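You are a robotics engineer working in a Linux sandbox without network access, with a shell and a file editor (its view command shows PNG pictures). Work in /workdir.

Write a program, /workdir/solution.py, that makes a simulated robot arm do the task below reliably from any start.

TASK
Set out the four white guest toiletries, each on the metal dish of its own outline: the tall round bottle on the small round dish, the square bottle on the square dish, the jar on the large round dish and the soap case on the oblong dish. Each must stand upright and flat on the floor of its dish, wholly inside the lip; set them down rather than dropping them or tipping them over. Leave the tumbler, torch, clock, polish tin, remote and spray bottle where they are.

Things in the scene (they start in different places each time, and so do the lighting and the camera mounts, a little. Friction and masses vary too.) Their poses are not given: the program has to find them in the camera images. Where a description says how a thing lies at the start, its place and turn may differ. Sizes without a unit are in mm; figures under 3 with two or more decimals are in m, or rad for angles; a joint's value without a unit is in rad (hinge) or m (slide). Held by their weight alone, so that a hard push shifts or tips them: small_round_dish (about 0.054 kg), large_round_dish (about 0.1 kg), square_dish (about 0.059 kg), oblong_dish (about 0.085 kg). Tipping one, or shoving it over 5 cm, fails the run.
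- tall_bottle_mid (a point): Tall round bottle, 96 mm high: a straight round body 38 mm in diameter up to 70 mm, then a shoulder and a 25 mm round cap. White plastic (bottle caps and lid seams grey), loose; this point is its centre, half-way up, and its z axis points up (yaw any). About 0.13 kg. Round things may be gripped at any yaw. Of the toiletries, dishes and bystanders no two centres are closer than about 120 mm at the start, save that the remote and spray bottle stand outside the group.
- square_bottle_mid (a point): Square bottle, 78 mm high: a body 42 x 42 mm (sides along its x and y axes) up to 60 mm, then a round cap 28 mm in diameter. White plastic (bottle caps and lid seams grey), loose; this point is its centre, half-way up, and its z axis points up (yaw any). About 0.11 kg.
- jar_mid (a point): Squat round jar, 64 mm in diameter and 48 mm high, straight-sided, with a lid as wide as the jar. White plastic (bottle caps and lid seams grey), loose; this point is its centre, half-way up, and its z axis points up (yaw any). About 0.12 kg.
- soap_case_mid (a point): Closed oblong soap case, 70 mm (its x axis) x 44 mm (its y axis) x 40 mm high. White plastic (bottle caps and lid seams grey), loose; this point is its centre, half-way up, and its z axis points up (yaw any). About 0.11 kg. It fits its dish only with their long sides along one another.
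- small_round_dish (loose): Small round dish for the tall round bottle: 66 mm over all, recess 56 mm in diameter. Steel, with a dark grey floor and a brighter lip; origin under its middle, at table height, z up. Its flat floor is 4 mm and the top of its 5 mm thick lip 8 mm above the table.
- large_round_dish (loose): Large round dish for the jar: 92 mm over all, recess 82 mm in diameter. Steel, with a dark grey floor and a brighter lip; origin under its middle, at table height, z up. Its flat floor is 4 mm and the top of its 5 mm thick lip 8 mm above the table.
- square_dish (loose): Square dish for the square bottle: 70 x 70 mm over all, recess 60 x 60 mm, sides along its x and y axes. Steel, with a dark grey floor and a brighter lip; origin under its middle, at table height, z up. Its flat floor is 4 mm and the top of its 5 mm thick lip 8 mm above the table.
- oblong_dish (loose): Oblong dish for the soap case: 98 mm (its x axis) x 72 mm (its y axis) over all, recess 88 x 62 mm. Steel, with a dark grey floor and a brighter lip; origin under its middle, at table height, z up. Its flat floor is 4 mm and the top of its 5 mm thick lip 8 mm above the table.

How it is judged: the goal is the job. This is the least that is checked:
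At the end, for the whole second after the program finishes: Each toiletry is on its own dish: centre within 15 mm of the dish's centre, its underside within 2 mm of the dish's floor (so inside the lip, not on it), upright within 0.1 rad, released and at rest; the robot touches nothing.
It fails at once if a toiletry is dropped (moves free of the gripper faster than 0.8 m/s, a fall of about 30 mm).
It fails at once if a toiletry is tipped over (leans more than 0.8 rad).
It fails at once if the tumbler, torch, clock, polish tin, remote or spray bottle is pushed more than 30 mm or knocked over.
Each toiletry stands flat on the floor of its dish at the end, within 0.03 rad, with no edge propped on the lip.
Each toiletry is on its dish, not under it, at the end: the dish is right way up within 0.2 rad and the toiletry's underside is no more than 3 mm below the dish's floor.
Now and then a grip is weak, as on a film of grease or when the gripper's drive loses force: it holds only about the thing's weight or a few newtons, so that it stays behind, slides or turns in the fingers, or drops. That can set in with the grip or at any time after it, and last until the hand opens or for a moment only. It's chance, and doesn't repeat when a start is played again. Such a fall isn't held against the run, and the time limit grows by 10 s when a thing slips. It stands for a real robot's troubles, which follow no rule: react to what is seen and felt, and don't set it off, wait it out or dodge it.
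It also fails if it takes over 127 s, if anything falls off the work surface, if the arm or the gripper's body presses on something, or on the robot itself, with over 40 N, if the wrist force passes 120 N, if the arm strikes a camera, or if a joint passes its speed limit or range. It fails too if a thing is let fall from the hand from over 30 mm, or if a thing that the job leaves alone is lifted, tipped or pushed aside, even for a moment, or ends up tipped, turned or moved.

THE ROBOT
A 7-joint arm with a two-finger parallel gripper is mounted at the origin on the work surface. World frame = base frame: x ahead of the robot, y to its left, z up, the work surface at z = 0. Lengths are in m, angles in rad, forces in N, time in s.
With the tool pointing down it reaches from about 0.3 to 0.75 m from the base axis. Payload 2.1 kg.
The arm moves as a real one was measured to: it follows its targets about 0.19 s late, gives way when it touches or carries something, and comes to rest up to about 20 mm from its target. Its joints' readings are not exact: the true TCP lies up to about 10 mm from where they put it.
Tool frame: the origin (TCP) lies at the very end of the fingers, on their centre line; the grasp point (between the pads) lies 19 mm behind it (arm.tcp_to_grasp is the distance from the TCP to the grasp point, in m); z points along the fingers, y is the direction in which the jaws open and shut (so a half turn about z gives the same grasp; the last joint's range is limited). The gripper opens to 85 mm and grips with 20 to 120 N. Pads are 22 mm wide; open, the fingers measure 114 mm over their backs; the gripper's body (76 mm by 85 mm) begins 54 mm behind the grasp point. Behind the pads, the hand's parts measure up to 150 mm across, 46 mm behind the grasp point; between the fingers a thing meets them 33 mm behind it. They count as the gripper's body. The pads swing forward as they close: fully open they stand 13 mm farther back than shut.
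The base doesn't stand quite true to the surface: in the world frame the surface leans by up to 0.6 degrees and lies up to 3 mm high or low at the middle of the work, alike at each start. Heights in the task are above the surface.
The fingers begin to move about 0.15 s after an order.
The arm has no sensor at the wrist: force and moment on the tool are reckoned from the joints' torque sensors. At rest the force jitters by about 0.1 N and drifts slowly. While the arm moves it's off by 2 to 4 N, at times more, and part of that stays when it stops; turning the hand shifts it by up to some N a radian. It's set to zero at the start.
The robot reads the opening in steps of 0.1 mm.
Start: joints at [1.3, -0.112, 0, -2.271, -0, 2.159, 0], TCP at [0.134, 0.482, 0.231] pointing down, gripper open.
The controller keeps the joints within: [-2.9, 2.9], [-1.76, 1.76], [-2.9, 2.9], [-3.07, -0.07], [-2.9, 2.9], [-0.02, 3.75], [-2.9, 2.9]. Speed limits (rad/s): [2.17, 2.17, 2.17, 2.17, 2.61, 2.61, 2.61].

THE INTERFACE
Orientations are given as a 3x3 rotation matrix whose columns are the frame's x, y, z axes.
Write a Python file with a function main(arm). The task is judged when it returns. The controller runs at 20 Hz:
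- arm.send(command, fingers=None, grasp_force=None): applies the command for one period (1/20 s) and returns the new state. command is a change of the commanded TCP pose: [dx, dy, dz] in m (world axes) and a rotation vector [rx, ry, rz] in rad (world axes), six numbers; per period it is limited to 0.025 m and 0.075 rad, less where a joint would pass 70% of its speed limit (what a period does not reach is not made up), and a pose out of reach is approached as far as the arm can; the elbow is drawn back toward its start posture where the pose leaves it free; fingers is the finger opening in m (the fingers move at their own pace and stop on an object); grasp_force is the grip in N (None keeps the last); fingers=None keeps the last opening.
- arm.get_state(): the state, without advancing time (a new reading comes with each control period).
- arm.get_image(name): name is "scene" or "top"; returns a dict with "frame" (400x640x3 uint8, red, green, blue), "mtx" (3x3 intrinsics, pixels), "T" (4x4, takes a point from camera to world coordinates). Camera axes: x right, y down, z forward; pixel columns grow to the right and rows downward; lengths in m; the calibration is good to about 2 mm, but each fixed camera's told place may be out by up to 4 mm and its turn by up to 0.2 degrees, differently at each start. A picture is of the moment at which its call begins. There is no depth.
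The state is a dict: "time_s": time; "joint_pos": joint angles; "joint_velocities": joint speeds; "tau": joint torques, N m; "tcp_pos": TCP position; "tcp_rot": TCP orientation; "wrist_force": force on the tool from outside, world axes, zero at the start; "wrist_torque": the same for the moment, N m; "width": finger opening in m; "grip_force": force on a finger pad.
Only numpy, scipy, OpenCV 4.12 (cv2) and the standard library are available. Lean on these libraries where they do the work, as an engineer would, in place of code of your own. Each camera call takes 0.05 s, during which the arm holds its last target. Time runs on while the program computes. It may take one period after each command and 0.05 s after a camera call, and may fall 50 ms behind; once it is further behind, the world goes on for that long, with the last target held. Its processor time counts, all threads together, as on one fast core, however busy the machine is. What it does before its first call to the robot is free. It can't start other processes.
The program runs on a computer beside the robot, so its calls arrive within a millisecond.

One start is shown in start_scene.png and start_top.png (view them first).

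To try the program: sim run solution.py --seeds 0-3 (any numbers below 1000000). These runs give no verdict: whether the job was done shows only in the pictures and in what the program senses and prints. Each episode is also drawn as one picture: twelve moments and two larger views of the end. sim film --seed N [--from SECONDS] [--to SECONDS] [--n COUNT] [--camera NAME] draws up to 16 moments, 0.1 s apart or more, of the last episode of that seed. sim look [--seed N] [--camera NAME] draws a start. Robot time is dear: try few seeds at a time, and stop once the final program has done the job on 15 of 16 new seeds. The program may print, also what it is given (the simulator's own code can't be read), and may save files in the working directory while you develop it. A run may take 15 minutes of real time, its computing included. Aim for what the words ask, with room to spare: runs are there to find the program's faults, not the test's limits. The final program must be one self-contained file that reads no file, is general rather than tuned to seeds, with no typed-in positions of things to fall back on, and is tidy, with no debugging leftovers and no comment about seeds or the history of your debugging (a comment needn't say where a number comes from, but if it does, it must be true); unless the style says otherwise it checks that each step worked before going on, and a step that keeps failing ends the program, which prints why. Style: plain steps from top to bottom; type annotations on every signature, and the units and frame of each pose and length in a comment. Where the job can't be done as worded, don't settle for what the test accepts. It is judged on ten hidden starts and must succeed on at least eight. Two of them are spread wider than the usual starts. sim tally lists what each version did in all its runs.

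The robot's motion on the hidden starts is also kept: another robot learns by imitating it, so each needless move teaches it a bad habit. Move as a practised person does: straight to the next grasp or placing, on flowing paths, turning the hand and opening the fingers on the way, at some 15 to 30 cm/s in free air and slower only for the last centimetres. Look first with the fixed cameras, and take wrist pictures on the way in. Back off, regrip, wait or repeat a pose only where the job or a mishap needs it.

View /workdir/start_scene.png

View /workdir/start_top.png

```bash
cd /workdir; ls -la; sim --help; sim run --help; sim look --help; nproc; python3 -c "import cv2,scipy,sys;print(sys.version,scipy.__version__)"
```

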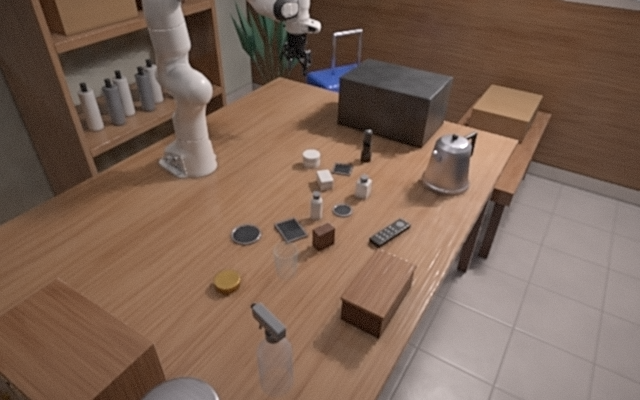

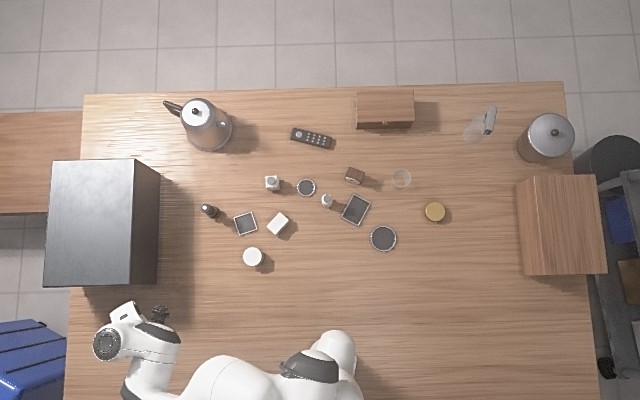

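```text
total 696
drwxr-xr-x  3 agent agent   4096 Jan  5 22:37 .
drwxr-xr-x 23 root  root    4096 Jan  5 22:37 ..
drwxr-xr-x  2 agent agent   4096 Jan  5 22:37 pics
-rw-r--r--  1 agent agent 365480 Jan  1  1970 start_scene.png
-rw-r--r--  1 agent agent 329882 Jan  1  1970 start_top.png
usage: sim [-h] {run,look,film,tally} ...

positional arguments:
  {run,look,film,tally}

options:
  -h, --help            show this help message and exit
usage: sim run [-h] [--seeds SEEDS] [--film] program

positional arguments:
  program

options:
  -h, --help     show this help message and exit
  --seeds SEEDS
  --film
usage: sim look [-h] [--seed SEED] [--camera CAMERA]

options:
  -h, --help       show this help message and exit
  --seed SEED
  --camera CAMERA
4
3.13.15 (main, Aug  5 2026, 12:25:43) [GCC 15.3.0] 1.16.1
```

```bash
cd /workdir; mkdir -p data; cat > grab.py <<'E'
import numpy as np, pickle, time, os
def main(arm):
    d={n:[arm.get_image(n) for _ in range(4)] for n in ("top","scene")}
    d['s']=arm.get_state()
    k=int(d['top'][0]['T'].sum()*1e6)%1000000
    pickle.dump(d,open(f"data/g{k}.pkl","wb"))
    np.set_printoptions(precision=4,suppress=True)
    print(k)
    for n in ("top","scene"): print(d[n][0]['mtx'],d[n][0]['T'],d[n][0].keys())
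    print(d['s'],arm.tcp_to_grasp)
E
time sim run grab.py --seeds 0-3; ls pics data; sim tally
```

```text
seed 0: ran (1.7 s)
  peaks (forces smoothed over 0.04 s; joint_speed as a share of its limit): {'wrist_N': 0.08, 'joint_speed': 0.0}
  printed:
    890332
    [[456.0571   0.     325.3162]
     [  0.     456.0571 200.3347]
     [  0.       0.       1.    ]] [[-0.0059 -0.986   0.1664  0.2561]
     [-1.      0.0045 -0.0086 -0.0049]
     [ 0.0077 -0.1665 -0.986   1.6134]
     [ 0.      0.      0.      1.    ]] dict_keys(['frame', 'mtx', 'T'])
    [[443.9633   0.     316.5169]
     [  0.     443.9633 201.597 ]
     [  0.       0.       1.    ]] [[ 0.8479  0.3321 -0.4133  1.097 ]
     [ 0.5301 -0.5285  0.6631 -0.9495]
     [ 0.0018 -0.7813 -0.6241  0.9446]
     [ 0.      0.      0.      1.    ]] dict_keys(['frame', 'mtx', 'T'])
    {'time_s': 0.4, 'joint_pos': array([ 1.3   , -0.1048, -0.    , -2.2703, -0.    ,  2.1592,  0.    ]), 'joint_velocities': array([ 0.0013, -0.0004, -0.0008, -0.0002,  0.0005, -0.0006, -0.0009]), 'tau': array([  0.1568, -27.1944,   0.0584,  23.1174,   0.5906,   2.7026,
            -0.0743]), 'tcp_pos': array([0.1336, 0.4813, 0.2281]), 'tcp_rot': array([[ 0.2675,  0.9636, -0.0017],
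           [ 0.9635, -0.2675, -0.0061],
           [-0.0063,  0.    , -1.    ]]), 'wrist_force': array([-0.0001, -0.13  , -0.0125]), 'wrist_torque': array([-0.0271,  0.0082,  0.0161]), 'grip_force': 0.0, 'width': 0.085377} 0.0187
seed 1: ran (1.7 s)
  peaks (forces smoothed over 0.04 s; joint_speed as a share of its limit): {'wrist_N': 0.08, 'joint_speed': 0.0}
  printed:
    907996
    [[456.0571   0.     325.3162]
     [  0.     456.0571 200.3347]
     [  0.       0.       1.    ]] [[-0.02   -0.9849  0.1722  0.2409]
     [-0.9998  0.0192 -0.0061  0.0051]
     [ 0.0027 -0.1723 -0.985   1.6359]
     [ 0.      0.      0.      1.    ]] dict_keys(['frame', 'mtx', 'T'])
    [[443.9633   0.     316.5169]
     [  0.     443.9633 201.597 ]
     [  0.       0.       1.    ]] [[ 0.8518  0.3197 -0.415   1.0991]
     [ 0.5238 -0.5079  0.6838 -0.9717]
     [ 0.0078 -0.7999 -0.6001  0.9083]
     [ 0.      0.      0.      1.    ]] dict_keys(['frame', 'mtx', 'T'])
    {'time_s': 0.4, 'joint_pos': array([ 1.3   , -0.1048,  0.    , -2.2703, -0.    ,  2.1592,  0.    ]), 'joint_velocities': array([ 0.    , -0.0006, -0.0023, -0.0016,  0.0013, -0.0013,  0.0001]), 'tau': array([  0.1487, -27.2065,   0.0451,  23.0577,   0.5895,   2.6383,
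            -0.0814]), 'tcp_pos': array([0.1336, 0.4813, 0.2281]), 'tcp_rot': array([[ 0.2675,  0.9636, -0.0017],
           [ 0.9635, -0.2675, -0.0061],
           [-0.0063,  0.    , -1.    ]]), 'wrist_force': array([ 0.0312,  0.0757, -0.0992]), 'wrist_torque': array([-0.0039, -0.0019,  0.0128]), 'grip_force': 0.0, 'width': 0.085377} 0.0187
seed 2: ran (1.7 s)
  peaks (forces smoothed over 0.04 s; joint_speed as a share of its limit): {'wrist_N': 0.08, 'joint_speed': 0.0}
  printed:
    941171
    [[456.0571   0.     325.3162]
     [  0.     456.0571 200.3347]
     [  0.       0.       1.    ]] [[ 0.0146 -0.9855  0.1693  0.2506]
     [-0.9995 -0.0192 -0.025   0.023 ]
     [ 0.0279 -0.1689 -0.9852  1.6389]
     [ 0.      0.      0.      1.    ]] dict_keys(['frame', 'mtx', 'T'])
    [[443.9633   0.     316.5169]
     [  0.     443.9633 201.597 ]
     [  0.       0.       1.    ]] [[ 0.8496  0.316  -0.4223  1.117 ]
     [ 0.527  -0.5388  0.6572 -0.945 ]
     [-0.0199 -0.7809 -0.6243  0.9324]
     [ 0.      0.      0.      1.    ]] dict_keys(['frame', 'mtx', 'T'])
    {'time_s': 0.4, 'joint_pos': array([ 1.3   , -0.1048,  0.    , -2.2703, -0.    ,  2.1592, -0.    ]), 'joint_velocities': array([ 0.0011, -0.0006,  0.0007, -0.0004, -0.0004, -0.0004, -0.0004]), 'tau': array([  0.2129, -27.2157,   0.1093,  23.1053,   0.5835,   2.6731,
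            -0.0771]), 'tcp_pos': array([0.1336, 0.4813, 0.2281]), 'tcp_rot': array([[ 0.2675,  0.9636, -0.0017],
           [ 0.9635, -0.2675, -0.0061],
           [-0.0063,  0.    , -1.    ]]), 'wrist_force': array([ 0.0974, -0.0807, -0.115 ]), 'wrist_torque': array([0.0113, 0.009 , 0.0015]), 'grip_force': 0.0, 'width': 0.085377} 0.0187
seed 3: ran (1.7 s)
  peaks (forces smoothed over 0.04 s; joint_speed as a share of its limit): {'wrist_N': 0.08, 'joint_speed': 0.0}
  printed:
    936115
    [[456.0571   0.     325.3162]
     [  0.     456.0571 200.3347]
     [  0.       0.       1.    ]] [[ 0.0231 -0.9888  0.1474  0.2639]
     [-0.9997 -0.0233  0.0008  0.0061]
     [ 0.0027 -0.1474 -0.9891  1.6404]
     [ 0.      0.      0.      1.    ]] dict_keys(['frame', 'mtx', 'T'])
    [[443.9633   0.     316.5169]
     [  0.     443.9633 201.597 ]
     [  0.       0.       1.    ]] [[ 0.8459  0.3295 -0.4193  1.1156]
     [ 0.5333 -0.5281  0.6609 -0.9609]
     [-0.0036 -0.7826 -0.6225  0.9337]
     [ 0.      0.      0.      1.    ]] dict_keys(['frame', 'mtx', 'T'])
    {'time_s': 0.4, 'joint_pos': array([ 1.3   , -0.1048, -0.    , -2.2703, -0.    ,  2.1592,  0.    ]), 'joint_velocities': array([-0.0008,  0.0006, -0.0008, -0.0014, -0.0011,  0.0012, -0.0005]), 'tau': array([  0.1316, -27.1567,   0.011 ,  23.0151,   0.577 ,   2.6373,
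            -0.057 ]), 'tcp_pos': array([0.1336, 0.4813, 0.2281]), 'tcp_rot': array([[ 0.2675,  0.9636, -0.0017],
           [ 0.9635, -0.2675, -0.0061],
           [-0.0063,  0.    , -1.    ]]), 'wrist_force': array([-0.0559,  0.0208,  0.0089]), 'wrist_torque': array([ 0.0059, -0.0047, -0.0041]), 'grip_force': 0.0, 'width': 0.085377} 0.0187
4 run
data:
g890332.pkl
g907996.pkl
g936115.pkl
g941171.pkl

pics:
version 1, grab.py: 4 runs, on seeds 0-3; peak wrist force 0 N, highest fall 0 mm
The program as it stands hasn't run.

real	0m4.444s
user	0m0.025s
sys	0m0.004s
```

```bash
cd /workdir; sim run grab.py --seeds 4-15 | grep -A3 ^seed | grep -E "^seed|^    [0-9]+$" | paste - - | awk '{print $2,$NF}' | tr -d : | while read s k; do mv data/g$k.pkl data/s$s.pkl; done; cd data; mv g890332.pkl s0.pkl; mv g907996.pkl s1.pkl; mv g941171.pkl s2.pkl; mv g936115.pkl s3.pkl; cd ..; sim look --seed 20 --camera top; ls pics data
cat > mont.py <<'E'
import pickle,cv2,numpy as np
D=[pickle.load(open(f'data/s{i}.pkl','rb')) for i in range(16)]
for n in ('top','scene'):
    im=[d[n][0]['frame'][60:360,90:550] for d in D]
    cv2.imwrite(f'm_{n}.png',np.vstack([np.hstack(im[i*4:i*4+4]) for i in range(4)])[...,::-1])
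d=D[0]
a=np.mean([x['frame'] for x in d['top']],0).astype(np.uint8)
b=np.mean([x['frame'] for x in d['scene']],0).astype(np.uint8)
print(np.std([x['frame'] for x in d['top']],0,ddof=1).mean(),np.std([x['frame'] for x in d['scene']],0,ddof=1).mean())
cv2.imwrite('z.png',cv2.resize(np.vstack([a[160:280,190:450],b[140:280,170:430]]),None,fx=6,fy=6,interpolation=cv2.INTER_NEAREST)[...,::-1])
E
python3 mont.py
```

View /workdir/m_top.png

View /workdir/m_scene.png

View /workdir/z.png

```text
picture: /workdir/pics/look_1.png
data:
s0.pkl
s1.pkl
s10.pkl
s11.pkl
s12.pkl
s13.pkl
s14.pkl
s15.pkl
s2.pkl
s3.pkl
s4.pkl
s5.pkl
s6.pkl
s7.pkl
s8.pkl
s9.pkl

pics:
look_1.png
1.5253144101643301 2.2242142811381016
```

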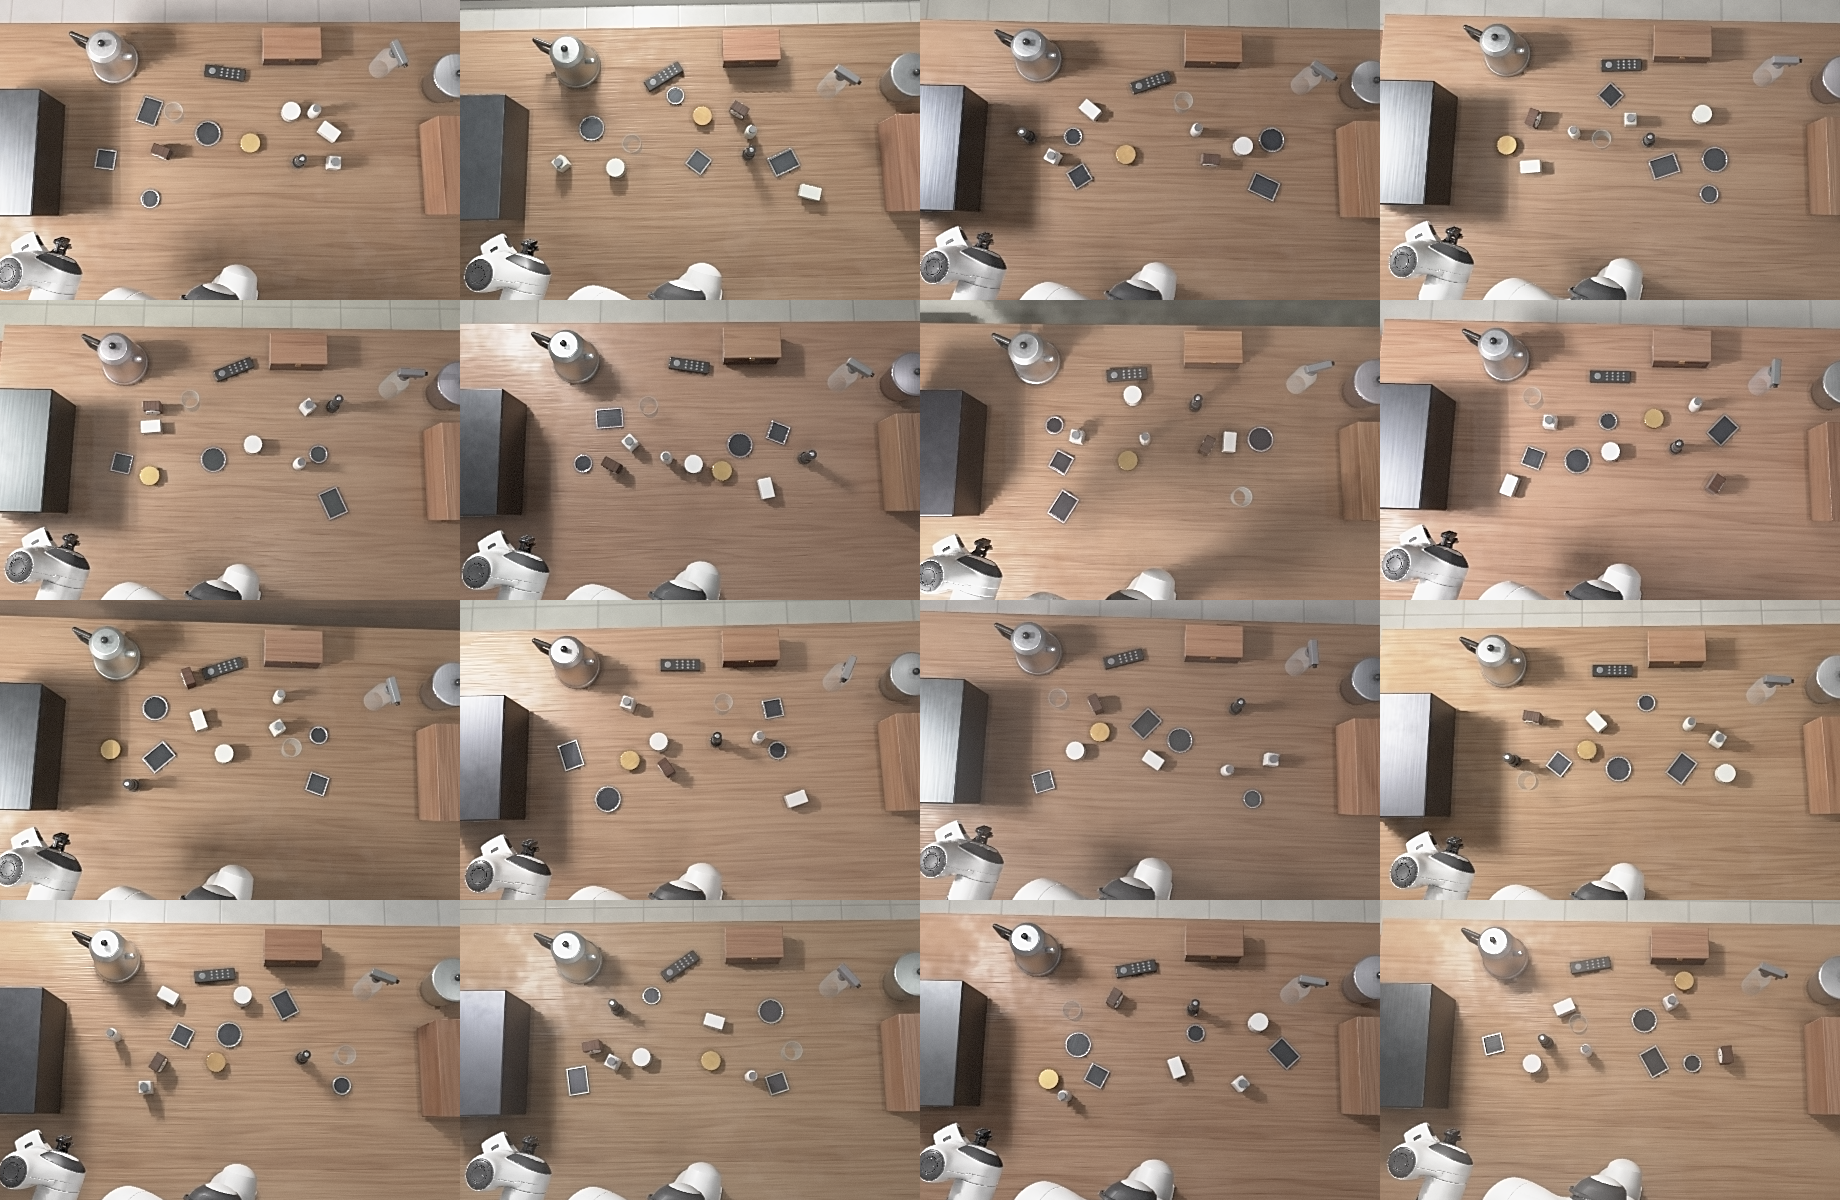

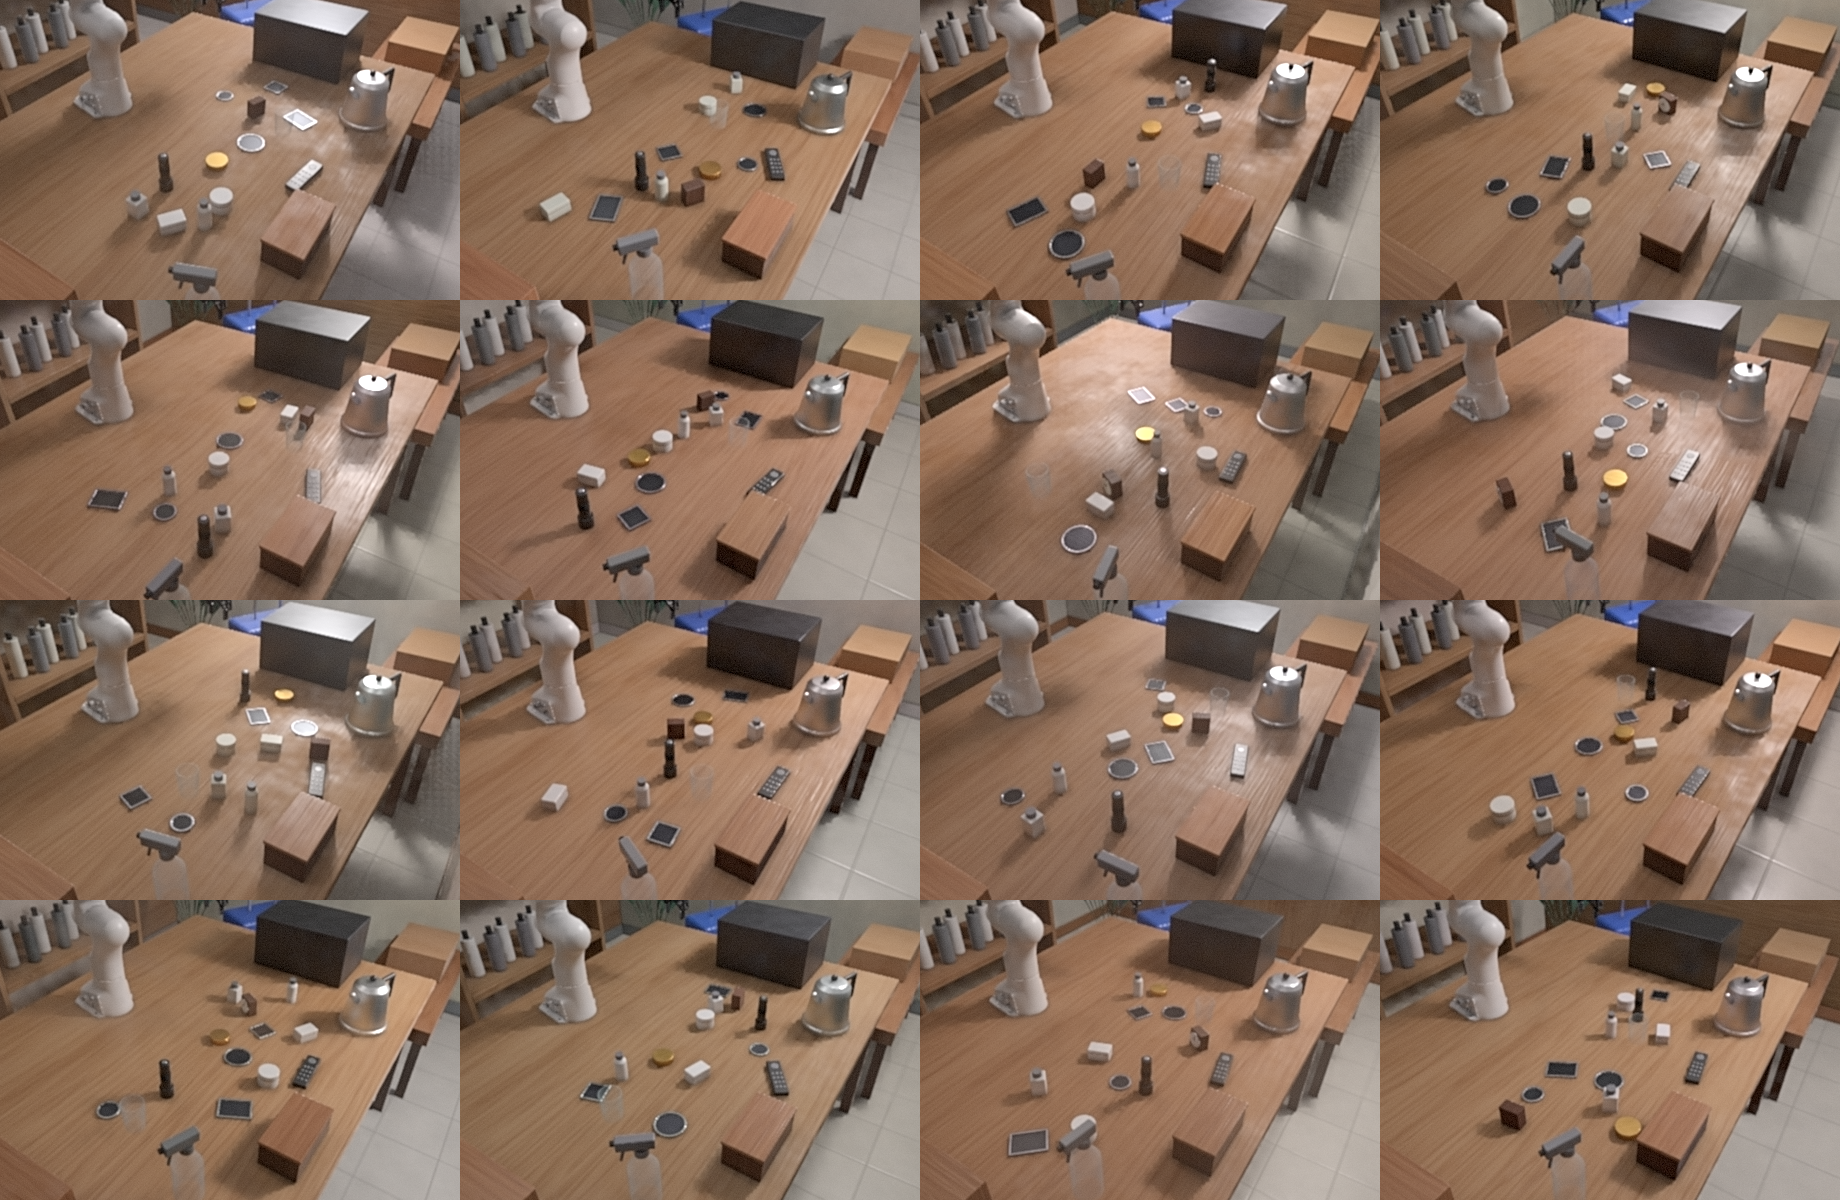

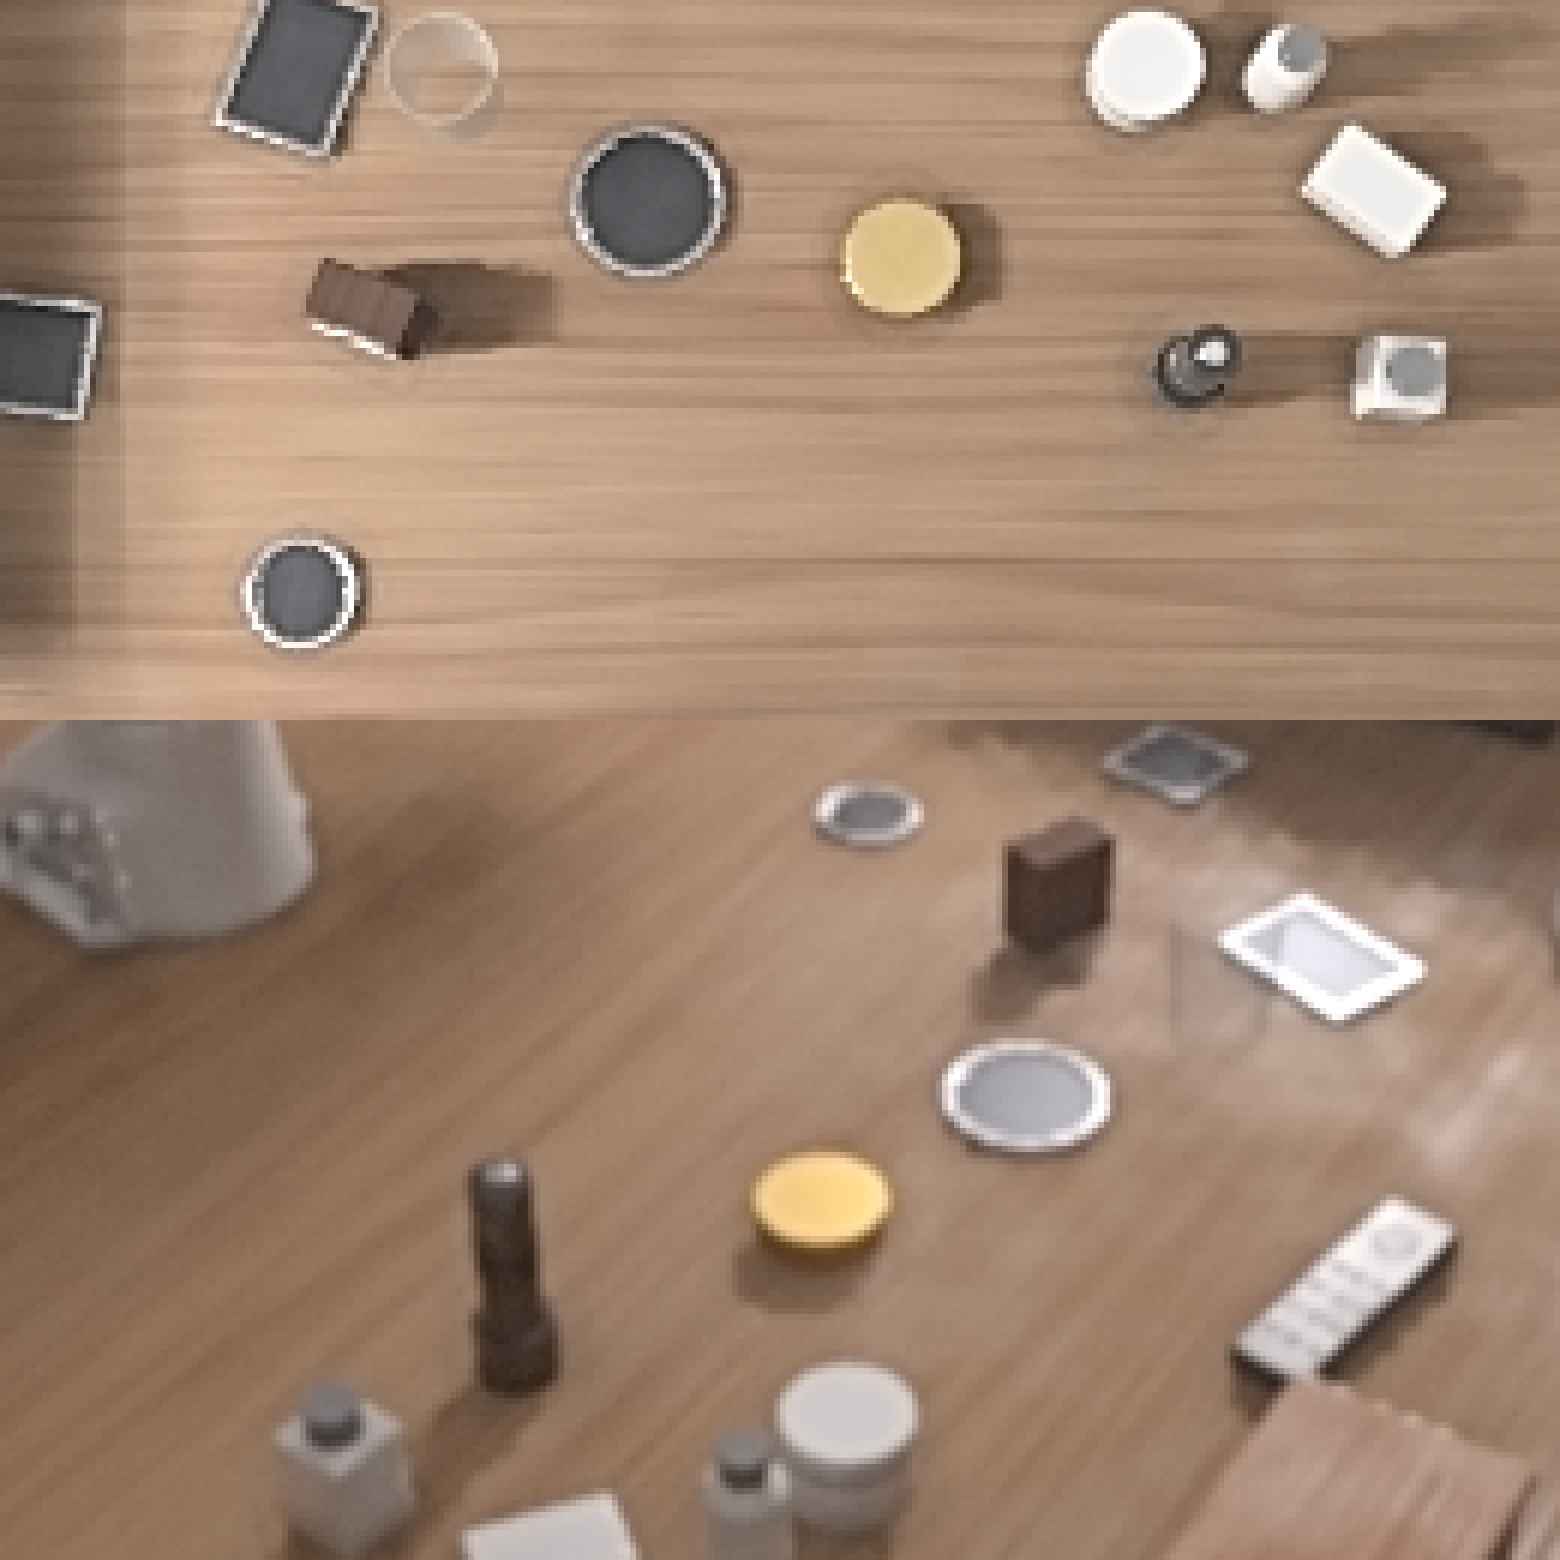

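```bash
cd /workdir; cat > ch.py <<'E'
import pickle,cv2,numpy as np
rows=[]
for s,n,(y,x) in ((14,'top',(150,200)),(13,'top',(150,190)),(6,'scene',(140,290)),(15,'scene',(130,270))):
    d=pickle.load(open(f'data/s{s}.pkl','rb'))
    a=d[n][0]['frame'][y:y+120,x:x+130].astype(np.float32)
    Y=a@[.299,.587,.114]; C=a[...,0]-a[...,2]
    g=lambda v:np.repeat(np.clip(v,0,255)[...,None],3,2)
    rows.append(np.hstack([a,g(Y),g(C*2.5+50),g(C/Y*350+50)]))
cv2.imwrite('z.png',cv2.resize(np.vstack(rows).astype(np.uint8),None,fx=3.5,fy=3.5,interpolation=cv2.INTER_NEAREST)[...,::-1])
E
python3 ch.py
```

View /workdir/z.png

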